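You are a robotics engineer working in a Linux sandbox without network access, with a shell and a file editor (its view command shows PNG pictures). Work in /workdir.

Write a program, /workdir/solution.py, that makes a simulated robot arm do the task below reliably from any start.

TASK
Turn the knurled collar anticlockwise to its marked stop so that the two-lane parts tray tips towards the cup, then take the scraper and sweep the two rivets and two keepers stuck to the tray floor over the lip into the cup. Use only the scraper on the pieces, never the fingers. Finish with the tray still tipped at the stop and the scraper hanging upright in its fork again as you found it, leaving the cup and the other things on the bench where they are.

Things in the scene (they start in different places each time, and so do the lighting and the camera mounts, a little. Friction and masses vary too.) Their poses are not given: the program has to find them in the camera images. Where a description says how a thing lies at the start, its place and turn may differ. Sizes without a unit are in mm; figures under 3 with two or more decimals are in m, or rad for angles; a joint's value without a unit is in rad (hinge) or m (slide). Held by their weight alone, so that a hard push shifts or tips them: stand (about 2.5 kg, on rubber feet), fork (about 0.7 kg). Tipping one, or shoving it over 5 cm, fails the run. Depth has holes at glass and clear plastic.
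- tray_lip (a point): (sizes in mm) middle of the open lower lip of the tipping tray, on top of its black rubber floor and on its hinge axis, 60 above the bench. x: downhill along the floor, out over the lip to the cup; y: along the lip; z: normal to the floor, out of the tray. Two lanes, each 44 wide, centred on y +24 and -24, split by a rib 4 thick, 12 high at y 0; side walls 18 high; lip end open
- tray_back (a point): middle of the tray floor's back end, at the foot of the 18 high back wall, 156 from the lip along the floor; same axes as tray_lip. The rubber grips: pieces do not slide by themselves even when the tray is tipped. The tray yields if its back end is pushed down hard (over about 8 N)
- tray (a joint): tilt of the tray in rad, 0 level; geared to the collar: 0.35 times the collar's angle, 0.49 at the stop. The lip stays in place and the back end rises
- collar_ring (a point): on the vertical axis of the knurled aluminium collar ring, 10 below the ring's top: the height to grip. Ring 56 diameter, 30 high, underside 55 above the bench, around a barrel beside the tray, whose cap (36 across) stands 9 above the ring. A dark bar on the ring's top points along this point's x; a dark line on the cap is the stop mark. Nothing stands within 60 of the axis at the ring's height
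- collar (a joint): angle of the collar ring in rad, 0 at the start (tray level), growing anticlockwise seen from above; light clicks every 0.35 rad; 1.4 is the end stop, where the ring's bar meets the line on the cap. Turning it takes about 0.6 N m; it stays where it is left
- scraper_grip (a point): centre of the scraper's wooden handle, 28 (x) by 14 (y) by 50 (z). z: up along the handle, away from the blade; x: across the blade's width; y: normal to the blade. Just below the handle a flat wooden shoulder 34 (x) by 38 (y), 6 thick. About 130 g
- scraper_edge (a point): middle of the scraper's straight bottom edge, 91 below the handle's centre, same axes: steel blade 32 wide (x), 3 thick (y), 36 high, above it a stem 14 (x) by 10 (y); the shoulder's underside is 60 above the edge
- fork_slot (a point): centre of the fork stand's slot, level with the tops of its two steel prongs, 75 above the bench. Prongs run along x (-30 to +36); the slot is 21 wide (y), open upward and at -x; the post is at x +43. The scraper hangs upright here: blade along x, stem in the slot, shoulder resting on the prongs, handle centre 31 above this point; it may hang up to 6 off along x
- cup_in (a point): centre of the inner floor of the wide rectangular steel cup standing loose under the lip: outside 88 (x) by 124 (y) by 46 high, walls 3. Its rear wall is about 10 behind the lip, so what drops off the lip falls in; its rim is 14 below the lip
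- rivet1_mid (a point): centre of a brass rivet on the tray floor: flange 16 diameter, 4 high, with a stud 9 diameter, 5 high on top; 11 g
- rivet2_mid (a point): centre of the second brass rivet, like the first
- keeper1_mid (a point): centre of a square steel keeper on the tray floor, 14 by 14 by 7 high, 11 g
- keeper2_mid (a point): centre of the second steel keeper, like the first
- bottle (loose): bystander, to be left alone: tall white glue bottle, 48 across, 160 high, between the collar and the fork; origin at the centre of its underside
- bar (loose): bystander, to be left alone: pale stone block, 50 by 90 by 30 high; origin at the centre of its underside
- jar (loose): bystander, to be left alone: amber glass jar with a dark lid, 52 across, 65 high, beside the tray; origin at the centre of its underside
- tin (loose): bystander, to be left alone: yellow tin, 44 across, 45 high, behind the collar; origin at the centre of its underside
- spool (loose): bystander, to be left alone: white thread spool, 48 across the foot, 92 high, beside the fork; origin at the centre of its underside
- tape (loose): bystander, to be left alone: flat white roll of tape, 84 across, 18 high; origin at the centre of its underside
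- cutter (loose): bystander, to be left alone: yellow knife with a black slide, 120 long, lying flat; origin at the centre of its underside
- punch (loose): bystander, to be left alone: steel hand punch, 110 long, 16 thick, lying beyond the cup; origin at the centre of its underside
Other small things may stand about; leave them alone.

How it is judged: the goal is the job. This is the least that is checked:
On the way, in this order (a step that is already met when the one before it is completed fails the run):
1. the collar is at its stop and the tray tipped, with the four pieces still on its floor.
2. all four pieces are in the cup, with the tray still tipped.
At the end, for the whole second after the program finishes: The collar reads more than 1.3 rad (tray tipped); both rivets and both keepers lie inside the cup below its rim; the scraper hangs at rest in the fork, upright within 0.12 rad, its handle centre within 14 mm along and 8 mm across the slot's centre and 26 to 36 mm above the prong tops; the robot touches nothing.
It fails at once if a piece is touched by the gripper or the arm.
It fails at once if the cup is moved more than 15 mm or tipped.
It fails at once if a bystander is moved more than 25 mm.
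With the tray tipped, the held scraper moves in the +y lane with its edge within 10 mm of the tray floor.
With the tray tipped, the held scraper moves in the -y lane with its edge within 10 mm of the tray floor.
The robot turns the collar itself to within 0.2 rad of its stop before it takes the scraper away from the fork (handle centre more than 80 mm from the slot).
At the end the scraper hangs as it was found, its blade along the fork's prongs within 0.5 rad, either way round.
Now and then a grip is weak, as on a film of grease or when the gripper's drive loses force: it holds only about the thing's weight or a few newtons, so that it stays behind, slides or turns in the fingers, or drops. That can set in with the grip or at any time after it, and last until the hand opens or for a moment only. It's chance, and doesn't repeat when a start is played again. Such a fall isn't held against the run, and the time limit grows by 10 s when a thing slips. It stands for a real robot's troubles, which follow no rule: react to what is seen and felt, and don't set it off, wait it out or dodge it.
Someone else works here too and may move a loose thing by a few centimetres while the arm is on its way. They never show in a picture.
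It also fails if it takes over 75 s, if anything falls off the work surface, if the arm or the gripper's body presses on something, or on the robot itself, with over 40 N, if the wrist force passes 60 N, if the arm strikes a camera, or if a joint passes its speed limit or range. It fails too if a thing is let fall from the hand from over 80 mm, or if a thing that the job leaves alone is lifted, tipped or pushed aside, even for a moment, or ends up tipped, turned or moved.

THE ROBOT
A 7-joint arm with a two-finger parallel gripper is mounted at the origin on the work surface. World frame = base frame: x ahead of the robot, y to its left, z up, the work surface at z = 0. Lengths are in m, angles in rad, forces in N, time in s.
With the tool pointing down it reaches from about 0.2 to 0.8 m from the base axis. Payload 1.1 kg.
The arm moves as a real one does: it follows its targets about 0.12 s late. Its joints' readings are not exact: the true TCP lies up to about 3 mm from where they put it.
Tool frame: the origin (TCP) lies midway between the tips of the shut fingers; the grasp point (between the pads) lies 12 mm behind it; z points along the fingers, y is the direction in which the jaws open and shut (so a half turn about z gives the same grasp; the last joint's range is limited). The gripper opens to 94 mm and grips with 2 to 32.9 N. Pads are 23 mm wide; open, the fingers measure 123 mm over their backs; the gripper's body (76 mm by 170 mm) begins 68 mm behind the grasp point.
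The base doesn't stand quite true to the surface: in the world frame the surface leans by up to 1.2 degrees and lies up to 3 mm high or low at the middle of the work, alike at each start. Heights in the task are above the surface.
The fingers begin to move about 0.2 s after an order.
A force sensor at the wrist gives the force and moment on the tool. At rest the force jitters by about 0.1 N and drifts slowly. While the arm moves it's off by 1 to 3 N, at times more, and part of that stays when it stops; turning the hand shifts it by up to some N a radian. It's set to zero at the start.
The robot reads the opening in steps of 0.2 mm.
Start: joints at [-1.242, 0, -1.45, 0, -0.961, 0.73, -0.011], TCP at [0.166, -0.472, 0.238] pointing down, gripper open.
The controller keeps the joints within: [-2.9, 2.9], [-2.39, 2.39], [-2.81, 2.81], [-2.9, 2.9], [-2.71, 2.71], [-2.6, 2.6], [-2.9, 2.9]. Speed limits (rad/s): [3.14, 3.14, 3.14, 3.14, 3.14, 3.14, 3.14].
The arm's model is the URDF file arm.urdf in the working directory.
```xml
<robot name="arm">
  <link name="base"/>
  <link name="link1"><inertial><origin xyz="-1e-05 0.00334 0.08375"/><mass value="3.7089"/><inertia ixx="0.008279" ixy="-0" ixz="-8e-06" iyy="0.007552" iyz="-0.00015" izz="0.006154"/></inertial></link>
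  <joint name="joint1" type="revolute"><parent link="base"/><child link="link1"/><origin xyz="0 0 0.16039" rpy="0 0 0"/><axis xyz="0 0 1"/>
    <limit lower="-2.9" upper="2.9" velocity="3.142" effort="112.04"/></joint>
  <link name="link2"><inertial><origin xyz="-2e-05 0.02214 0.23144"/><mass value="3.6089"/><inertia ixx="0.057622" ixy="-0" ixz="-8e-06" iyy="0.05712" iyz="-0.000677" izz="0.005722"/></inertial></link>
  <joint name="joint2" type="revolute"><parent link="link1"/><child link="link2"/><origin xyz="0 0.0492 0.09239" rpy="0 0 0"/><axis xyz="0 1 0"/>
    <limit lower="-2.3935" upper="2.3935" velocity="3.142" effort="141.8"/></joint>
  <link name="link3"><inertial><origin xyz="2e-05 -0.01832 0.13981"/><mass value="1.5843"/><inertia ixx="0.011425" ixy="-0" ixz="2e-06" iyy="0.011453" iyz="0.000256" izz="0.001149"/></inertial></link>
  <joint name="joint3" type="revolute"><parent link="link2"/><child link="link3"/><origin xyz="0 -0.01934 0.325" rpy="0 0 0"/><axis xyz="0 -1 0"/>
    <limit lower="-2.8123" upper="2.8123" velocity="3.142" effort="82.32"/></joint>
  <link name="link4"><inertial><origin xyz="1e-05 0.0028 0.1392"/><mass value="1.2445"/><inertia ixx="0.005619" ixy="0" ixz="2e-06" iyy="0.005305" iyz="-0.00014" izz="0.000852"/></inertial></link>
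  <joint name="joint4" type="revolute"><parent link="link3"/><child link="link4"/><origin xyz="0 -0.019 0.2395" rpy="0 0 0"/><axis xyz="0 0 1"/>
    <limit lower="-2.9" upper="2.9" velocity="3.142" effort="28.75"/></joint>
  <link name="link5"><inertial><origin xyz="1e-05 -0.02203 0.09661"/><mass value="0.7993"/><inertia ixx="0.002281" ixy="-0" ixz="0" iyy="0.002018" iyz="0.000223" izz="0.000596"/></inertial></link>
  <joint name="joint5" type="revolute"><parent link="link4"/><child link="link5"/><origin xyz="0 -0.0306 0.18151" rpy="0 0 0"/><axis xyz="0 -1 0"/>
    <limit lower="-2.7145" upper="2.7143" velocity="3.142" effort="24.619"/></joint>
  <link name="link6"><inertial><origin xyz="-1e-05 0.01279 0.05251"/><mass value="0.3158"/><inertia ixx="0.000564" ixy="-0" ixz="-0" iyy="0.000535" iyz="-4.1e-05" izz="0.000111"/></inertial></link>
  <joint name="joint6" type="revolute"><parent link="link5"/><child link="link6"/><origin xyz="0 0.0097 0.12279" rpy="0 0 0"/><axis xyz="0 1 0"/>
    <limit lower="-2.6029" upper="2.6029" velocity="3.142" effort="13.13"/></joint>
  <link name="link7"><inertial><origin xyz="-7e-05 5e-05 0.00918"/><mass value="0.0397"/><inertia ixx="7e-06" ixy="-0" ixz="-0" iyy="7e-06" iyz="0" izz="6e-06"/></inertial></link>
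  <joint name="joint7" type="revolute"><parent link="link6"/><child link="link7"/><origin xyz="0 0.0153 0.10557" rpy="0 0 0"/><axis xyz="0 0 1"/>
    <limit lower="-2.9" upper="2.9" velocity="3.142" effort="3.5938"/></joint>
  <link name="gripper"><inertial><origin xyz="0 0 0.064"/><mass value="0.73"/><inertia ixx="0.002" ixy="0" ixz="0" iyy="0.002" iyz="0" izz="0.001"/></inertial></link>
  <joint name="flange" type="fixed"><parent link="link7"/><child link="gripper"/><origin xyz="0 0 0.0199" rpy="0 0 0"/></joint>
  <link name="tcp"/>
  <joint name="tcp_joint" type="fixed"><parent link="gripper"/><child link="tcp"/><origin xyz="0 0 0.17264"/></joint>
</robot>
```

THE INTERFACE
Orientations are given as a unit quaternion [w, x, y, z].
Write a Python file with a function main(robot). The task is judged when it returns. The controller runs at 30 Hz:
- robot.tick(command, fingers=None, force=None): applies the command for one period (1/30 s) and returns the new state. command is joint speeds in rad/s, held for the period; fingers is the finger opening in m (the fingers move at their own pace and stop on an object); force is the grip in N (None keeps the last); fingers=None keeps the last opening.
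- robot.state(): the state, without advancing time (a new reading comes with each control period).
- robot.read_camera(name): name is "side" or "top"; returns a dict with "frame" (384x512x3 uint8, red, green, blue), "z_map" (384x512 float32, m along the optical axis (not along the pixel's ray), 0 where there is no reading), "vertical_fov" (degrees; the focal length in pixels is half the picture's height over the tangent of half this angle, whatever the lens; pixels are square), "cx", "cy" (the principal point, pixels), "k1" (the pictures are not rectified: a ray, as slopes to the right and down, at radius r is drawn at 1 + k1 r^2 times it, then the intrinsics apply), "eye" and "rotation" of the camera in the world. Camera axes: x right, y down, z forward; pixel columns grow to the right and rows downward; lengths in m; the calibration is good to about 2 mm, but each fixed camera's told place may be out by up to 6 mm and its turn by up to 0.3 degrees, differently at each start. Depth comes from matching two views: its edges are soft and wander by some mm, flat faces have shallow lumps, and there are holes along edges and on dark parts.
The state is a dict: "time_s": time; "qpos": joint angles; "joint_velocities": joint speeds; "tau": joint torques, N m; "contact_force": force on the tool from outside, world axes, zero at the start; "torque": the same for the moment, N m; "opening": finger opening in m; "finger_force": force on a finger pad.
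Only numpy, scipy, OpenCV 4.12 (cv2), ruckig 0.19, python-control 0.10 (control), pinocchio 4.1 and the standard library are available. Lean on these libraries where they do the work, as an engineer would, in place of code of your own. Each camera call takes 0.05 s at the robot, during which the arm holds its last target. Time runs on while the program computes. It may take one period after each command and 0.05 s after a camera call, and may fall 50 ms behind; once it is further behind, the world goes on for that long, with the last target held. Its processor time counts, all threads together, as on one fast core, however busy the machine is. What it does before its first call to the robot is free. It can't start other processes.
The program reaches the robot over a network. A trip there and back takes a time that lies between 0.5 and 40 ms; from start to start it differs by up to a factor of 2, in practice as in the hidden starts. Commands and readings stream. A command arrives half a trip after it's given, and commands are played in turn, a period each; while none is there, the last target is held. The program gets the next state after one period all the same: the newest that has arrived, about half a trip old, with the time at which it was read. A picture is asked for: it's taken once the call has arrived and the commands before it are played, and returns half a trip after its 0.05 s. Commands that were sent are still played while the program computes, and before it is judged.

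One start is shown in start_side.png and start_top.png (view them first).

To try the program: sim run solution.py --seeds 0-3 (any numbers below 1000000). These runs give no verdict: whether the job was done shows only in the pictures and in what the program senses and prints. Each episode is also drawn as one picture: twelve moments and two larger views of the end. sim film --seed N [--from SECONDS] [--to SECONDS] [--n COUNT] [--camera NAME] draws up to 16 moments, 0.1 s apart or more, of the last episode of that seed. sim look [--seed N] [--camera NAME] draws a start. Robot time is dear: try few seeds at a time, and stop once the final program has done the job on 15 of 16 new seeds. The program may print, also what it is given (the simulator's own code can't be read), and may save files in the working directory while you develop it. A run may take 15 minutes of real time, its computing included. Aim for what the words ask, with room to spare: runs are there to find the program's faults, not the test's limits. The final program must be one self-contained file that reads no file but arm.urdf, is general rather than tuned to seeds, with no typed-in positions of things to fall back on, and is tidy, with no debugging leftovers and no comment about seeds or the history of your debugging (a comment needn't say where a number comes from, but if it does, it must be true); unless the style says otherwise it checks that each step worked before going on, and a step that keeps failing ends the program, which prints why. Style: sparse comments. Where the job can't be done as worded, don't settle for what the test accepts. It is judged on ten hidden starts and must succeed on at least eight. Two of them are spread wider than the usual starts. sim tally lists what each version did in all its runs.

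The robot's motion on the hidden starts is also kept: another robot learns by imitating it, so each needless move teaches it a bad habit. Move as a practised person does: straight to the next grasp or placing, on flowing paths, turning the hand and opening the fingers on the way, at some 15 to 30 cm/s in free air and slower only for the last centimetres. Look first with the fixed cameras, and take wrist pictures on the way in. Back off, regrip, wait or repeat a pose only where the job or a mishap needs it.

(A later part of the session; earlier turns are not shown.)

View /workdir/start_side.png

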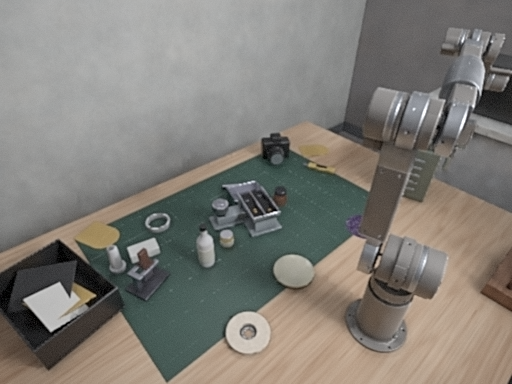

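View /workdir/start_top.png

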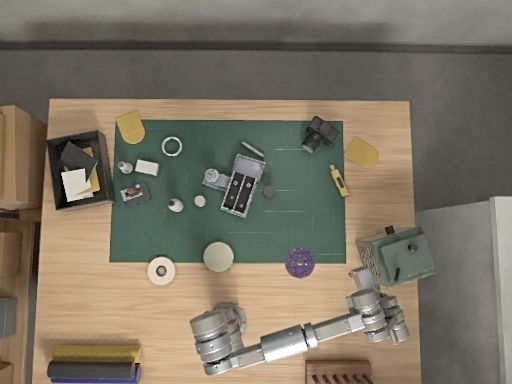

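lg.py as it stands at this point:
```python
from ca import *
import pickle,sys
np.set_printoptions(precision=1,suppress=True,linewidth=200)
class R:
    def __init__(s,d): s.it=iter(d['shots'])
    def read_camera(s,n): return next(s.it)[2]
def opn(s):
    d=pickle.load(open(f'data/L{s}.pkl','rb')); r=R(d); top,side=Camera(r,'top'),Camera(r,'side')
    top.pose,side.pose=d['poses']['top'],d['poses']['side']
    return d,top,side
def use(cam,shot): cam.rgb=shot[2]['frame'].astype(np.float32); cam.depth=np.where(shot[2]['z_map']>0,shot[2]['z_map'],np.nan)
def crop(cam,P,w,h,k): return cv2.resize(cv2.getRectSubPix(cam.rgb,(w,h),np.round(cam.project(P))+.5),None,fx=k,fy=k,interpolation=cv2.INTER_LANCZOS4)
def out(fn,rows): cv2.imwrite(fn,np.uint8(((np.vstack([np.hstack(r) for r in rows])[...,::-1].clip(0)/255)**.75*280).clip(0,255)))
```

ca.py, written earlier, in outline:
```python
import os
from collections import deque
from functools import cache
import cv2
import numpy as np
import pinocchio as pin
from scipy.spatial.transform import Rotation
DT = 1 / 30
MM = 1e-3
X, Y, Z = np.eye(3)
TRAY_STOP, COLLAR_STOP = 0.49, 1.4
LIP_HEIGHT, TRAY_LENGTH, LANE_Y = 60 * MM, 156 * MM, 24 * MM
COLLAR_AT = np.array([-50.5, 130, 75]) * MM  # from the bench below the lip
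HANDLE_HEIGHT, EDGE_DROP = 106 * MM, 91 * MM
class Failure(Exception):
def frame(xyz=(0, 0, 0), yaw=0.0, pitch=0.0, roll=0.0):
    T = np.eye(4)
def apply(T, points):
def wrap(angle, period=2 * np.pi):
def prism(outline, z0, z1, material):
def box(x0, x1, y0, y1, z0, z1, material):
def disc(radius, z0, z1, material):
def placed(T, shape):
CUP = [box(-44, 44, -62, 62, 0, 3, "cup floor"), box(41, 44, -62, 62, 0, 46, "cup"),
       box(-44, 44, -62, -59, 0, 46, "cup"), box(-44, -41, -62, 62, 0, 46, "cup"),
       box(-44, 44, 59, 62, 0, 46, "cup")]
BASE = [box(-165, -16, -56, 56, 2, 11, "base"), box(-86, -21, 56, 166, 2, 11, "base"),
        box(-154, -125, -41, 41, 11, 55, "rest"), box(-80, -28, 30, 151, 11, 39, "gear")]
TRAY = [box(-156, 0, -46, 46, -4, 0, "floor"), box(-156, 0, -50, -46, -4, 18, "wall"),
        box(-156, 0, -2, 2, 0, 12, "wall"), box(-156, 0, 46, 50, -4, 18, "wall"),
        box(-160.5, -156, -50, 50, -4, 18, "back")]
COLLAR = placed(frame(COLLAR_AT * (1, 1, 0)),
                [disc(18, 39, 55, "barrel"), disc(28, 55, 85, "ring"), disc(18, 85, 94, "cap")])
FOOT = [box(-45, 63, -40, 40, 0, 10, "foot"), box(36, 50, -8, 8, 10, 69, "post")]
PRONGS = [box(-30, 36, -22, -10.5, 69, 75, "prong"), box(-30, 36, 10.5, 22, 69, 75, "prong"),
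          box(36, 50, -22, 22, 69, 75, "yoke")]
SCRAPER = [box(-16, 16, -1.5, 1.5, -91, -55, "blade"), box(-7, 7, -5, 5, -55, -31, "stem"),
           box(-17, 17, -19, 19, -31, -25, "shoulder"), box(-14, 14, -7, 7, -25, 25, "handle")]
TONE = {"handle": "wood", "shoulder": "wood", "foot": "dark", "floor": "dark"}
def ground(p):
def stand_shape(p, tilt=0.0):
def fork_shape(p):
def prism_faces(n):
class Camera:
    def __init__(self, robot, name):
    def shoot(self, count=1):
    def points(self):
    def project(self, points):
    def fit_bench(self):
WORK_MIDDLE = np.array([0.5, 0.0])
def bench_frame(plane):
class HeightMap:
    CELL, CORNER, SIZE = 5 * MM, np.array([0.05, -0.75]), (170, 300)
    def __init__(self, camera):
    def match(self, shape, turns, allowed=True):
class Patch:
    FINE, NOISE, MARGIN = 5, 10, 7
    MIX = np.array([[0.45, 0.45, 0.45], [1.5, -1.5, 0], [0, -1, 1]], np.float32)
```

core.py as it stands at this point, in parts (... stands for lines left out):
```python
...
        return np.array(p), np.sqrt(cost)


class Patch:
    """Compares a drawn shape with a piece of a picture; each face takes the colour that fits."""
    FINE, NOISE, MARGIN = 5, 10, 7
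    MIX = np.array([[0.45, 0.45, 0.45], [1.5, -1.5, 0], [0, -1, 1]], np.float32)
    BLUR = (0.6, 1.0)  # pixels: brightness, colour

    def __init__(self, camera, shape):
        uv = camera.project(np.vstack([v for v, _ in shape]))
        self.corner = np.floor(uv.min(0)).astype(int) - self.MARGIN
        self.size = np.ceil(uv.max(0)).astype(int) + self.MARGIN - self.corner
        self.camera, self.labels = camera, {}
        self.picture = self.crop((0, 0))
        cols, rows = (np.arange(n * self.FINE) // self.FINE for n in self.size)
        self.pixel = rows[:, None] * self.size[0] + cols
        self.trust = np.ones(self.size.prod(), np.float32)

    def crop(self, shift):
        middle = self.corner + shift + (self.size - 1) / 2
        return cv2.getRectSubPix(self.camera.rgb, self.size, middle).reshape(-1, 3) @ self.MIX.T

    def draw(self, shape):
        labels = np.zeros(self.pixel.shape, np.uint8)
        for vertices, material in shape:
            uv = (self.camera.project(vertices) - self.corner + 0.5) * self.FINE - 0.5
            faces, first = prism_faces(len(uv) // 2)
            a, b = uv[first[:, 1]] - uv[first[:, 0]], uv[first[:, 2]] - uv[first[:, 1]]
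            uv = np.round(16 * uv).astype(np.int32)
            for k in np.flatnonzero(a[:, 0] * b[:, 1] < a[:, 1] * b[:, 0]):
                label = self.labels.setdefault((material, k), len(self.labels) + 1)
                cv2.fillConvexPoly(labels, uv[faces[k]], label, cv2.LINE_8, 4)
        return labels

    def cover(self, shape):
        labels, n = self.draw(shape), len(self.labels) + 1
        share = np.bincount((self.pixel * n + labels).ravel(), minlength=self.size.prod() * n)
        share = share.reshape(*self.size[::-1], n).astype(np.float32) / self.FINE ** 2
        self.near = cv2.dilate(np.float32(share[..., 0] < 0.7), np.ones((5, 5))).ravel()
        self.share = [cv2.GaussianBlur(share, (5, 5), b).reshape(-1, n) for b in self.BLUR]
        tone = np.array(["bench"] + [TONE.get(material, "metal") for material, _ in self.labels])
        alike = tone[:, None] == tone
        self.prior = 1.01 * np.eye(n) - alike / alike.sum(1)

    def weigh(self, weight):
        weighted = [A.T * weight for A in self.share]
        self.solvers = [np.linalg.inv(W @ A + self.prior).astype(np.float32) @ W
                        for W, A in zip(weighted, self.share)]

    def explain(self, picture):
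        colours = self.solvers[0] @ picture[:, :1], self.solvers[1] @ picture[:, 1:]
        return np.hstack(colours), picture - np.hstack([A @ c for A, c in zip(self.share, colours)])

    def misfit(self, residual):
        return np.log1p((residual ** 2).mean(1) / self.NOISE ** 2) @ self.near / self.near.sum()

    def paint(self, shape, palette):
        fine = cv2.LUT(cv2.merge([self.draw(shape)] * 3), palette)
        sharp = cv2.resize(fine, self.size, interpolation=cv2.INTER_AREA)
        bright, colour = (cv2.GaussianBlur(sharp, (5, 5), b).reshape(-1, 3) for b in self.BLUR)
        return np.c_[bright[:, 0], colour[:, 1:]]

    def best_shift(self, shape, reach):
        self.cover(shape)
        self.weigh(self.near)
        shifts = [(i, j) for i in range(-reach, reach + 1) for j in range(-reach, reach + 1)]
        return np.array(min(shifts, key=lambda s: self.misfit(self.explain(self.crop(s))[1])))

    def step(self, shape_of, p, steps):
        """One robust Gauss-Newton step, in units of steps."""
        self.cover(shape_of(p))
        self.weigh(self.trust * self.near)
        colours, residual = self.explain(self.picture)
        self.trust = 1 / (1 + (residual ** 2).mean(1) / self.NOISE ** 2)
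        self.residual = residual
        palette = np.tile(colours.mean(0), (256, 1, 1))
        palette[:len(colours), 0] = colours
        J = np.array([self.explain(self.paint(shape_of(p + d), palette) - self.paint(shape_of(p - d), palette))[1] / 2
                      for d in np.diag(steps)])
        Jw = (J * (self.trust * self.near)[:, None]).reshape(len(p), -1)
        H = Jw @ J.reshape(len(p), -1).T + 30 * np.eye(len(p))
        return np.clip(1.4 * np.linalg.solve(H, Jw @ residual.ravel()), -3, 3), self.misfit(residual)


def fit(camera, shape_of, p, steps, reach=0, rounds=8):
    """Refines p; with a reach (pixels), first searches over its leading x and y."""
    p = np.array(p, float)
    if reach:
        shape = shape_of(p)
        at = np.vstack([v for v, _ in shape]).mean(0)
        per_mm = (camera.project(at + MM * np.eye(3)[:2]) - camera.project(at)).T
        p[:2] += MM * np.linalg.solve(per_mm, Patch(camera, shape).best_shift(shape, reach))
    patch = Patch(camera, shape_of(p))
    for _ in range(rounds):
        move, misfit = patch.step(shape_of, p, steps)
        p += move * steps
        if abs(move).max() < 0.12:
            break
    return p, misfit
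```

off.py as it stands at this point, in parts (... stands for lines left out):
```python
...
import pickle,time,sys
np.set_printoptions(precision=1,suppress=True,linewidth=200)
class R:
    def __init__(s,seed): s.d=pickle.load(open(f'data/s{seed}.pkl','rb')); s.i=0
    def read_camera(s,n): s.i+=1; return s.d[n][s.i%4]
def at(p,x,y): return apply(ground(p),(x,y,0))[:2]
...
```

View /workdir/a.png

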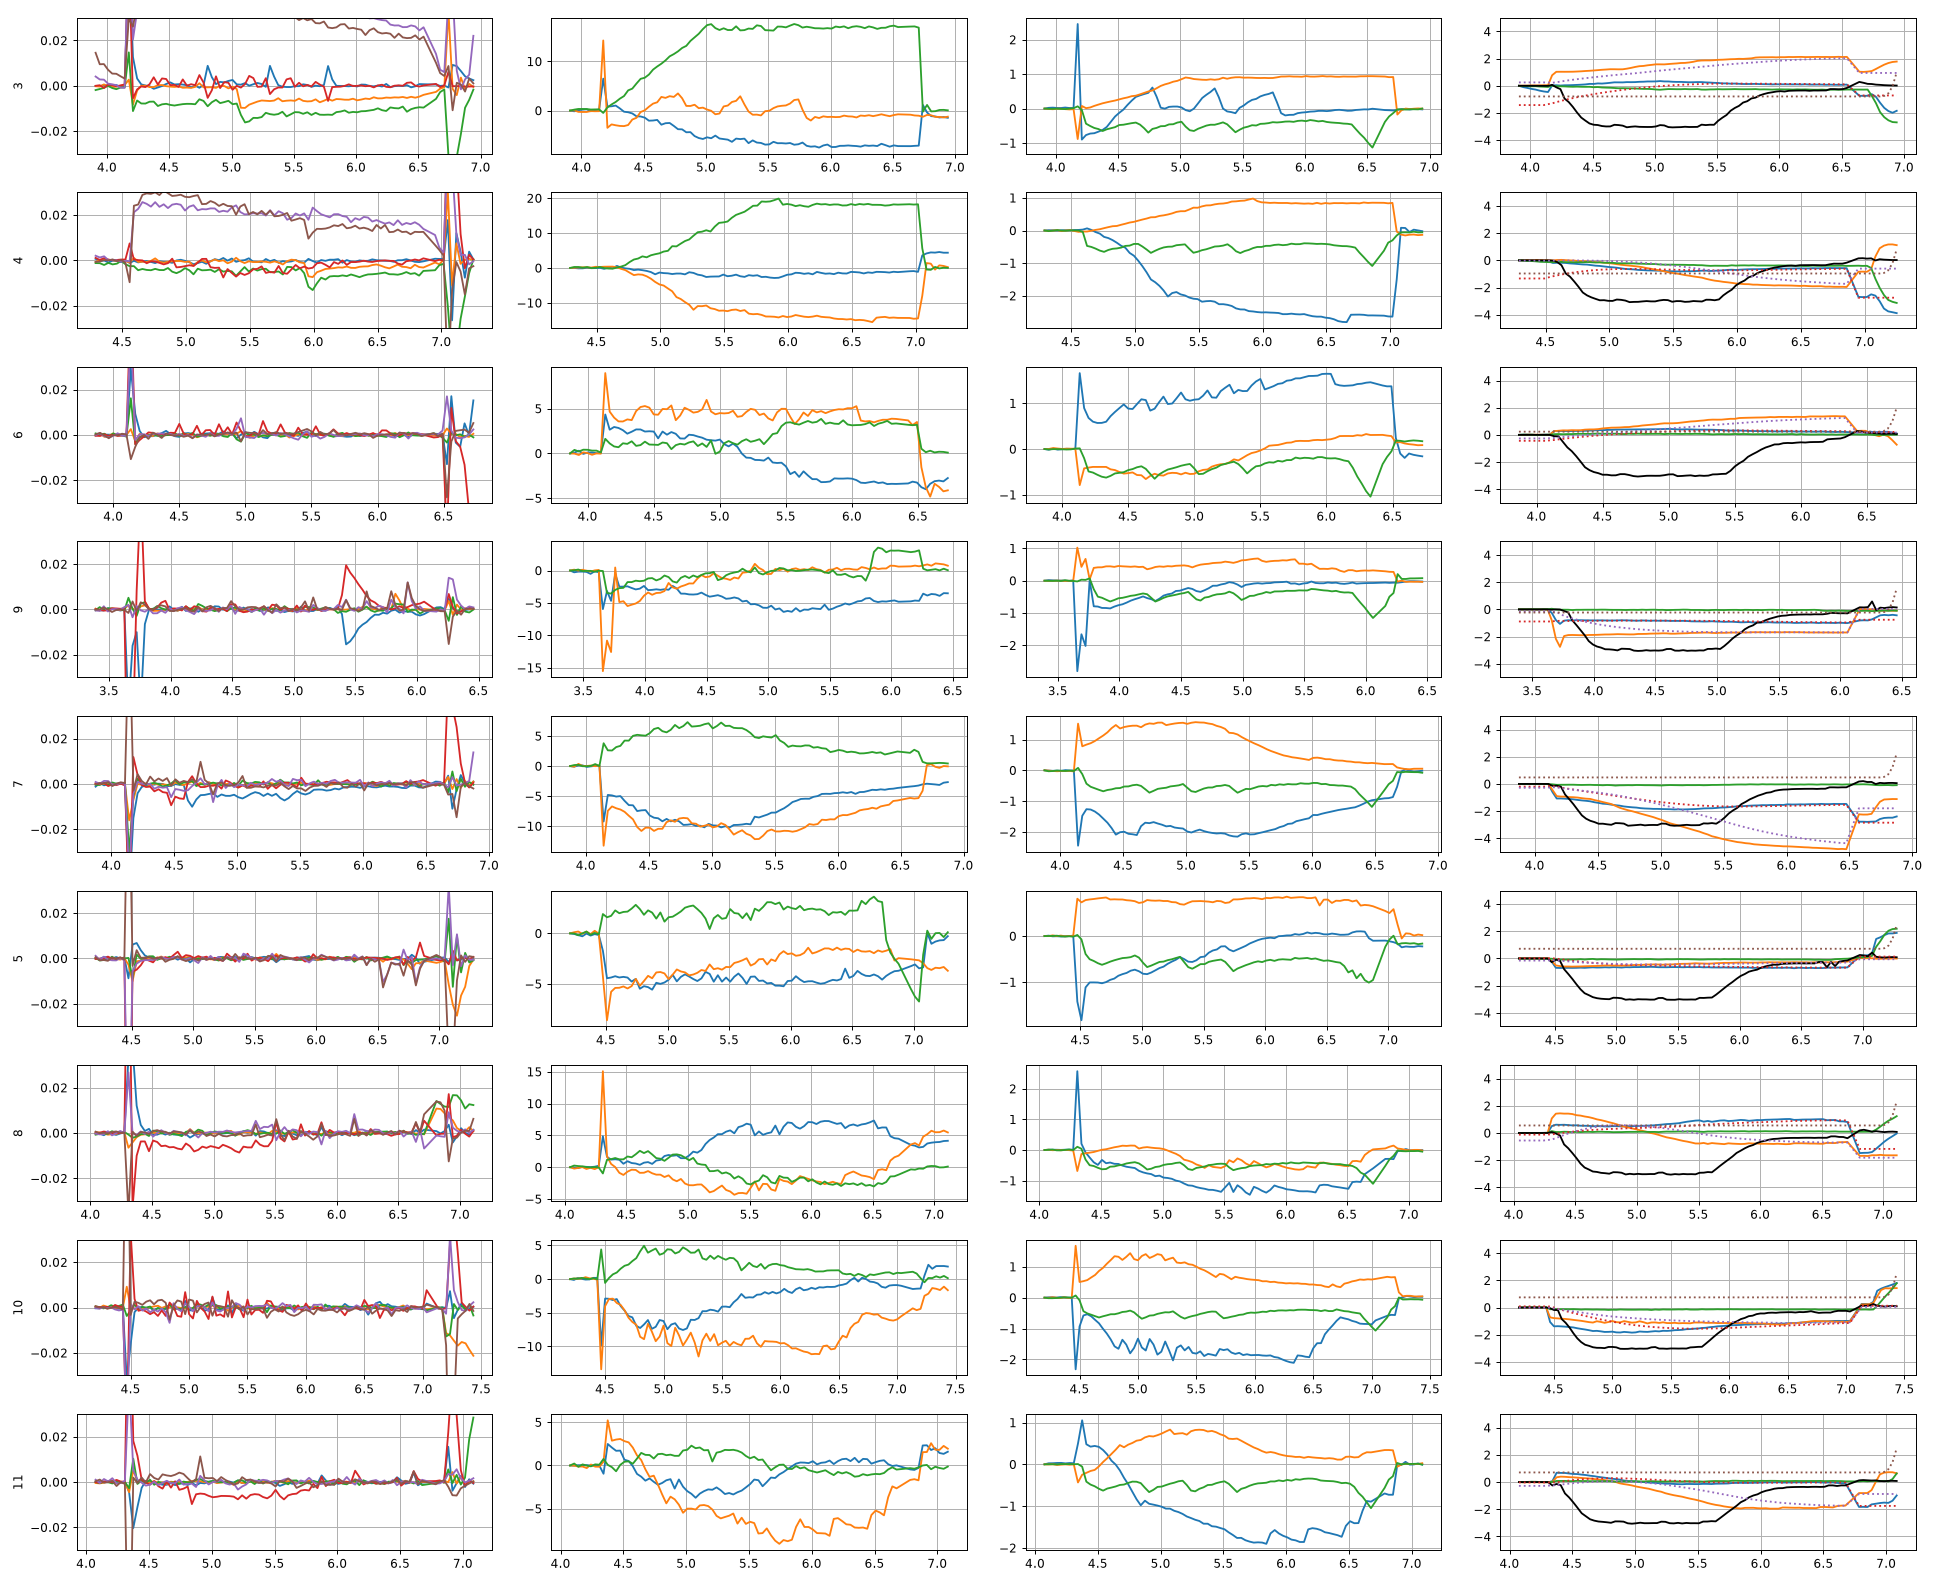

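```bash
cd /workdir; python - <<'E'
s=open('core.py').read()
a=s.index("class Patch:")
s=s[:a]+'''class Patch:
    """Compares a drawn shape with a piece of a picture; each face takes the colour that fits.
    A backdrop is the picture without the shape; hidden is a shape whose pixels are ignored."""
    FINE, NOISE, MARGIN = 5, 10, 7
    MIX = np.array([[0.45, 0.45, 0.45], [1.5, -1.5, 0], [0, -1, 1]], np.float32)
    BLUR = (0.6, 1.0)  # pixels: brightness, colour

    def __init__(self, camera, shape, backdrop=None, hidden=()):
        uv = camera.project(np.vstack([v for v, _ in shape]))
        self.corner = np.floor(uv.min(0)).astype(int) - self.MARGIN
        self.size = np.ceil(uv.max(0)).astype(int) + self.MARGIN - self.corner
        self.camera, self.labels = camera, {}
        self.picture = self.crop(camera.rgb)
        self.backdrop = 0 * self.picture if backdrop is None else self.crop(backdrop)
        cols, rows = (np.arange(n * self.FINE) // self.FINE for n in self.size)
        self.pixel = rows[:, None] * self.size[0] + cols
        covered = cv2.resize(np.float32(self.draw(hidden) > 0), self.size, interpolation=cv2.INTER_AREA)
        self.seen = 1 - (2 * cv2.blur(covered, (3, 3))).clip(0, 1).ravel()
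        self.labels, self.trust = {}, np.ones_like(self.seen)

    def crop(self, picture, shift=0):
        middle = self.corner + shift + (self.size - 1) / 2
        return cv2.getRectSubPix(picture, self.size, middle).reshape(-1, 3) @ self.MIX.T

    def draw(self, shape):
        labels = np.zeros(self.pixel.shape, np.uint8)
        for vertices, material in shape:
            uv = (self.camera.project(vertices) - self.corner + 0.5) * self.FINE - 0.5
            faces, first = prism_faces(len(uv) // 2)
            a, b = uv[first[:, 1]] - uv[first[:, 0]], uv[first[:, 2]] - uv[first[:, 1]]
            uv = np.round(16 * uv).astype(np.int32)
            for k in np.flatnonzero(a[:, 0] * b[:, 1] < a[:, 1] * b[:, 0]):
                label = self.labels.setdefault((material, k), len(self.labels) + 1)
                cv2.fillConvexPoly(labels, uv[faces[k]], label, cv2.LINE_8, 4)
        return labels

    def cover(self, shape):
        labels, n = self.draw(shape), len(self.labels) + 1
        share = np.bincount((self.pixel * n + labels).ravel(), minlength=self.size.prod() * n)
        share = share.reshape(*self.size[::-1], n).astype(np.float32) / self.FINE ** 2
        self.near = self.seen * cv2.dilate(np.float32(share[..., 0] < 0.7), np.ones((5, 5))).ravel()
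        self.share = [cv2.GaussianBlur(share, (5, 5), b).reshape(-1, n) for b in self.BLUR]
        self.bare = np.c_[self.share[0][:, 0], self.share[1][:, [0, 0]]]
        tone = np.array(["bench"] + [TONE.get(material, "metal") for material, _ in self.labels])
        alike = tone[:, None] == tone
        self.prior = 1.01 * np.eye(n) - alike / alike.sum(1)

    def weigh(self, weight):
        weighted = [A.T * weight for A in self.share]
        self.solvers = [np.linalg.inv(W @ A + self.prior).astype(np.float32) @ W
                        for W, A in zip(weighted, self.share)]

    def explain(self, picture):
        colours = self.solvers[0] @ picture[:, :1], self.solvers[1] @ picture[:, 1:]
        return np.hstack(colours), picture - np.hstack([A @ c for A, c in zip(self.share, colours)])

    def misfit(self, residual):
        return np.log1p((residual ** 2).mean(1) / self.NOISE ** 2) @ self.near / (self.near.sum() + 1e-6)

    def paint(self, shape, palette):
        fine = cv2.LUT(cv2.merge([self.draw(shape)] * 4), palette)
        sharp = cv2.resize(fine, self.size, interpolation=cv2.INTER_AREA)
        bright, colour = (cv2.GaussianBlur(sharp, (5, 5), b).reshape(-1, 4) for b in self.BLUR)
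        return np.c_[bright[:, 0], colour[:, 1:3]] + np.c_[bright[:, 3], colour[:, [3, 3]]] * self.backdrop

    def best_shift(self, shape, reach):
        self.cover(shape)
        self.weigh(self.near)
        shifts = np.mgrid[-reach:reach + 1, -reach:reach + 1].reshape(2, -1).T
        return min(shifts, key=lambda s: self.misfit(self.explain(self.crop(self.camera.rgb, s))[1]))

    def step(self, shape_of, p, steps):
        """One robust Gauss-Newton step, in units of steps."""
        self.cover(shape_of(p))
        self.weigh(self.trust * self.near)
        colours, residual = self.explain(self.picture - self.bare * self.backdrop)
        self.trust = 1 / (1 + (residual ** 2).mean(1) / self.NOISE ** 2)
        self.residual = residual
        palette = np.tile(np.float32([*colours.mean(0), 0]), (256, 1, 1))
        palette[:len(colours), 0, :3], palette[0, 0, 3] = colours, 1
        J = np.array([self.explain(self.paint(shape_of(p + d), palette) - self.paint(shape_of(p - d), palette))[1] / 2
                      for d in np.diag(steps)])
        Jw = (J * (self.trust * self.near)[:, None]).reshape(len(p), -1)
        H = Jw @ J.reshape(len(p), -1).T + 30 * np.eye(len(p))
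        self.H, self.g = H, Jw @ residual.ravel()
        return np.clip(1.4 * np.linalg.solve(H, Jw @ residual.ravel()), -3, 3), self.misfit(residual)


def fit(camera, shape_of, p, steps, reach=0, rounds=8, **context):
    """Refines p; with a reach (pixels), first searches over its leading x and y."""
    global LAST
    p = np.array(p, float)
    if reach:
        shape = shape_of(p)
        at = np.vstack([v for v, _ in shape]).mean(0)
        per_mm = (camera.project(at + MM * np.eye(3)[:2]) - camera.project(at)).T
        p[:2] += MM * np.linalg.solve(per_mm, Patch(camera, shape, **context).best_shift(shape, reach))
    patch = LAST = Patch(camera, shape_of(p), **context)
    for _ in range(rounds):
        move, misfit = patch.step(shape_of, p, steps)
        p += move * steps
        if abs(move).max() < 0.12:
            break
    return p, misfit
'''
open('core.py','w').write(s)
E
cat core.py armx.py > ca.py; cat > hand.py <<'E'
from lg import *
import ca,time
D=dict(bx=85,by=20,z0=70,z1=156,r=22,fw=11.5,ft=12,fz=-12,hy0=-55,hy1=-24,hx=14,hz0=66,hz1=90)
def hand(T,op,eye,D=D):
    bx,by,z0,z1,r,fw,ft,fz,hy0,hy1,hx,hz0,hz1=D.values(); o=op*500
    e=apply(np.linalg.inv(T),eye)
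    f=[box(-o-ft,-o,-fw,fw,fz,z0,'f1'),box(o,o+ft,-fw,fw,fz,z0,'f2')][::1 if e[0]>0 else -1]
    b=[box(-bx,bx,-by,by,z0,z1,'body'),box(-hx,hx,hy0,hy1,hz0,hz1,'housing')][::1 if e[1]<0 else -1]
    return placed(T,f+b+[disc(r,z1,200,'wrist')])
def along(cam,T):
    Ti=np.linalg.inv(T); o=apply(Ti,cam.pose[:3,3]); uv=cam.project(apply(T,(0,0,.113))).astype(int)
    w=np.s_[max(uv[1]-50,0):uv[1]+50,max(uv[0]-50,0):uv[0]+50]
    d=cam.rays[w]@(Ti[:3,:3]@cam.pose[:3,:3]).T
    a,b=(np.array([-.085,-.02,.07])-o)/d,(np.array([.085,.02,.156])-o)/d
    t0,t1=np.minimum(a,b).max(-1),np.maximum(a,b).min(-1)
    m=cv2.erode(np.uint8(t0<t1),np.ones((7,7)))>0
    r=(cam.depth[w]-t0)[m]; r=r[abs(r)<.025]
    return np.median(r),len(r)
if __name__=='__main__':
  items=[]
  for s in (3,4,5,6,8,9,10,11,12):
    d,top,side=opn(s); bg=side.rgb.copy()
    for k,t in enumerate([x for x in d['shots'][4:] if x[0]=='side']):
        if k==4: continue
        import copy; c=copy.copy(side); use(c,t); q=d['ticks'][t[1]-1][3]['qpos']*.4+.6*d['ticks'][t[1]][3]['qpos']
        class RR:
            def state(s): return dict(qpos=q)
        a=Arm(RR(),pin.buildModelFromUrdf('arm.urdf'),d['bench']); T=frame(a.pose[:3],*a.pose[3:])
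        items.append([s,k,c,bg,T,d['rec'][t[1]-1,19],np.zeros(2)])
  st=np.array([MM,MM])
  def mk(it,Dd=None):
    s,k,c,bg,T,op,p=it; v=T[:3,3]+.11*Z-c.pose[:3,3]; v/=np.linalg.norm(v); u=np.cross(v,Z); u/=np.linalg.norm(u); B=np.c_[u,np.cross(u,v)]
    return (lambda p:hand(frame(B@p[:2])@T,op,c.pose[:3,3],dict(zip(D,p[2:])) if len(p)>2 else D)),B,v
  for rnd in range(6):
    HH=gg=0; cs=[]; tiles=[]
    for it in items:
        f,B,v=mk(it); it[6],cost=fit(it[2],f,it[6],st,backdrop=it[3]); pt=ca.LAST; cs.append(cost)
        pt.step(f,np.r_[it[6],list(D.values())],np.r_[st,np.ones(len(D))]); H,g=pt.H,pt.g; Hi=np.linalg.inv(H[:2,:2])
        HH=HH+H[2:,2:]-H[2:,:2]@Hi@H[:2,2:]; gg=gg+g[2:]-H[2:,:2]@Hi@g[:2]
        sh=(*pt.size[::-1],3); Mi=np.linalg.inv(pt.MIX).T
        tiles.append(cv2.resize(np.hstack([(pt.picture@Mi).reshape(sh),((pt.picture-pt.residual)@Mi).reshape(sh)]),(480,360),interpolation=cv2.INTER_CUBIC))
    HH[7,7]+=1e9
    for kk,x in zip(D,np.clip(2*np.linalg.solve(HH,gg),-3,3)): D[kk]+=x
    print(np.mean(cs),{a:round(float(b),1) for a,b in D.items()})
  for it in items:
    f,B,v=mk(it); off=B@it[6]; r,n=along(it[2],frame(off)@it[4]); print(it[0],it[1],it[6]*1e3,round(r*1e3,1),n,(off+r*v)*1e3)
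  out('a.png',[tiles[i:i+4] for i in range(0,20,4)])
E
python hand.py > o0.txt &
cat > pc.py <<'E'
from lg import *
class RS:
    def __init__(s,seed): s.d=pickle.load(open(f'data/s{seed}.pkl','rb')); s.i=0
    def read_camera(s,n): s.i+=1; return s.d[n][s.i%4]
def floor(cam,T,z=.004):
    g=np.mgrid[-165:6,-52:53].transpose(1,2,0)*MM; uv=cam.project(apply(T,np.dstack([g,g[...,0]*0+z]))).astype(np.float32)
    return cv2.remap(cam.rgb,uv,None,cv2.INTER_CUBIC)
t=[]
for s in range(16):
    top=Camera(RS(s),'top'); p,e=HeightMap(top).match(stand_shape((0,0,0)),72); a,_=fit(top,stand_shape,p,np.array([MM,MM,.01]),2)
    t.append(floor(top,ground(a)@frame(.06*Z)))
for s in (3,4,6,9,7):
    d,top,side=opn(s); a=d['job']['stand']
    for x in [x for x in d['shots'][4:] if x[0]=='top'][1:]:
        use(top,x); a,_=fit(top,lambda p:stand_shape(p,.49),a,np.array([MM,MM,.01]),2); t.append(floor(top,ground(a)@frame(.06*Z,pitch=.49)))
t=[cv2.resize(x,None,fx=2,fy=2) for x in t]; t+=[0*t[0]]*(27-len(t))
for x in t: x[[18,60],::4]=255,0,0
out('b.png',[t[:9],t[9:18],t[18:27]])
E
python pc.py; wait; cat o0.txt
```

View /workdir/a.png

View /workdir/b.png

```text
0.5341594 {'bx': 83.1, 'by': 21.2, 'z0': 72.7, 'z1': 154.4, 'r': 21.3, 'fw': 12.1, 'ft': 13.6, 'fz': -12.0, 'hy0': -54.6, 'hy1': -24.5, 'hx': 13.8, 'hz0': 67.3, 'hz1': 88.5}
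0.49535567 {'bx': 82.9, 'by': 21.4, 'z0': 74.8, 'z1': 153.4, 'r': 20.6, 'fw': 12.0, 'ft': 14.2, 'fz': -12.0, 'hy0': -53.8, 'hy1': -24.9, 'hx': 13.9, 'hz0': 67.7, 'hz1': 87.0}
0.48039553 {'bx': 82.9, 'by': 21.4, 'z0': 76.1, 'z1': 152.4, 'r': 20.2, 'fw': 12.0, 'ft': 14.5, 'fz': -12.0, 'hy0': -52.6, 'hy1': -25.2, 'hx': 14.0, 'hz0': 67.4, 'hz1': 85.6}
0.47587326 {'bx': 83.0, 'by': 21.5, 'z0': 76.8, 'z1': 152.1, 'r': 20.1, 'fw': 11.9, 'ft': 14.5, 'fz': -12.0, 'hy0': -51.8, 'hy1': -25.4, 'hx': 14.3, 'hz0': 67.7, 'hz1': 84.5}
0.47713757 {'bx': 83.1, 'by': 21.5, 'z0': 76.9, 'z1': 151.9, 'r': 20.0, 'fw': 12.0, 'ft': 14.6, 'fz': -12.0, 'hy0': -51.4, 'hy1': -25.4, 'hx': 14.4, 'hz0': 67.8, 'hz1': 83.7}
0.4778871 {'bx': 83.1, 'by': 21.5, 'z0': 76.9, 'z1': 151.7, 'r': 20.0, 'fw': 12.0, 'ft': 14.7, 'fz': -12.0, 'hy0': -51.3, 'hy1': -25.5, 'hx': 14.3, 'hz0': 67.7, 'hz1': 83.4}
3 0 [2.2 5.1] 1.4 947 [ 1.5 -4.3  3.5]
3 1 [0.3 5. ] 0.5 1419 [ 2.8 -1.9  3.8]
3 2 [-3.6  3.4] 5.1 764 [ 6.8 -1.9  1. ]
3 3 [-0.4  2.7] 2.1 1467 [ 3.  -1.3  1. ]
4 0 [1.2 4.8] 0.2 990 [ 1.8 -2.7  3.8]
4 1 [1.9 5.6] 1.1 521 [ 3.4 -3.2  3.7]
4 2 [-0.4  1.6] 7.1 494 [ 5.6 -4.3 -1.8]
4 3 [1.3 4.6] 1.8 547 [ 3.6 -2.6  2.6]
5 0 [0.6 4.7] 0.7 902 [ 2.2 -2.4  3.5]
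5 1 [-0.6  2.8] -0.1 681 [ 1.9 -0.2  2.2]
5 2 [-2.5  5. ] 5.1 546 [ 6.7 -2.7  2.4]
5 3 [-1.1  3.8] -0.9 722 [2.1 0.3 3.5]
6 0 [1.3 5.9] -1.4 879 [ 0.6 -2.3  5.7]
6 1 [-1.2  2.3] -0.7 1120 [1.4 0.7 2.2]
6 2 [-1.8  3.6] 1.7 604 [ 3.4 -1.1  2.6]
6 3 [-2.1  2.4] -0.7 1185 [1.7 1.7 2.3]
8 0 [3.2 4.4] -0.3 975 [-0.2 -4.   3.7]
8 1 [2.7 6.2] 1.8 776 [ 4.  -4.2  3.8]
8 2 [-0.   2.7] 3.2 877 [ 2.9 -2.8  1. ]
8 3 [3.3 3.1] 2.0 830 [ 2.2 -4.3  1.4]
9 0 [-6.1  5.3] -2.9 895 [5.2 3.2 6. ]
9 1 [-3.2  8.3] -0.6 627 [5.5 1.3 6.8]
9 2 [ 9.1 -9.8] -0.1 586 [-9.9 -1.7 -8.9]
9 3 [-1.8  5.7] 0.3 638 [4.1 0.4 4.3]
10 0 [0.3 4. ] -2.3 951 [ 0.2 -0.6  4.6]
10 1 [-0.6  5. ] -6.0 1349 [-0.9  1.   7.7]
10 2 [-1.4  4.2] 2.1 569 [ 3.7 -1.7  2.8]
10 3 [-1.1  4.8] -4.8 1400 [-0.2  1.3  6.7]
11 0 [0.1 5. ] 3.4 794 [ 4.3 -3.6  2.3]
11 1 [-0.8  5.6] -1.9 1096 [2.8 0.3 5.3]
11 2 [-2.1  4.9] 5.4 435 [ 6.4 -3.4  2.2]
11 3 [0.4 3.9] -0.3 1171 [ 2.3 -0.9  3. ]
12 0 [0.  3.1] -5.2 1037 [-2.2  1.1  5.5]
12 1 [-0.4  2.1] -3.6 510 [-1.6  0.8  3.8]
12 2 [-3.5  3. ] 1.7 461 [4.3 1.4 1.9]
12 3 [-1.   2.2] -2.4 522 [-0.5  1.1  3.2]
```

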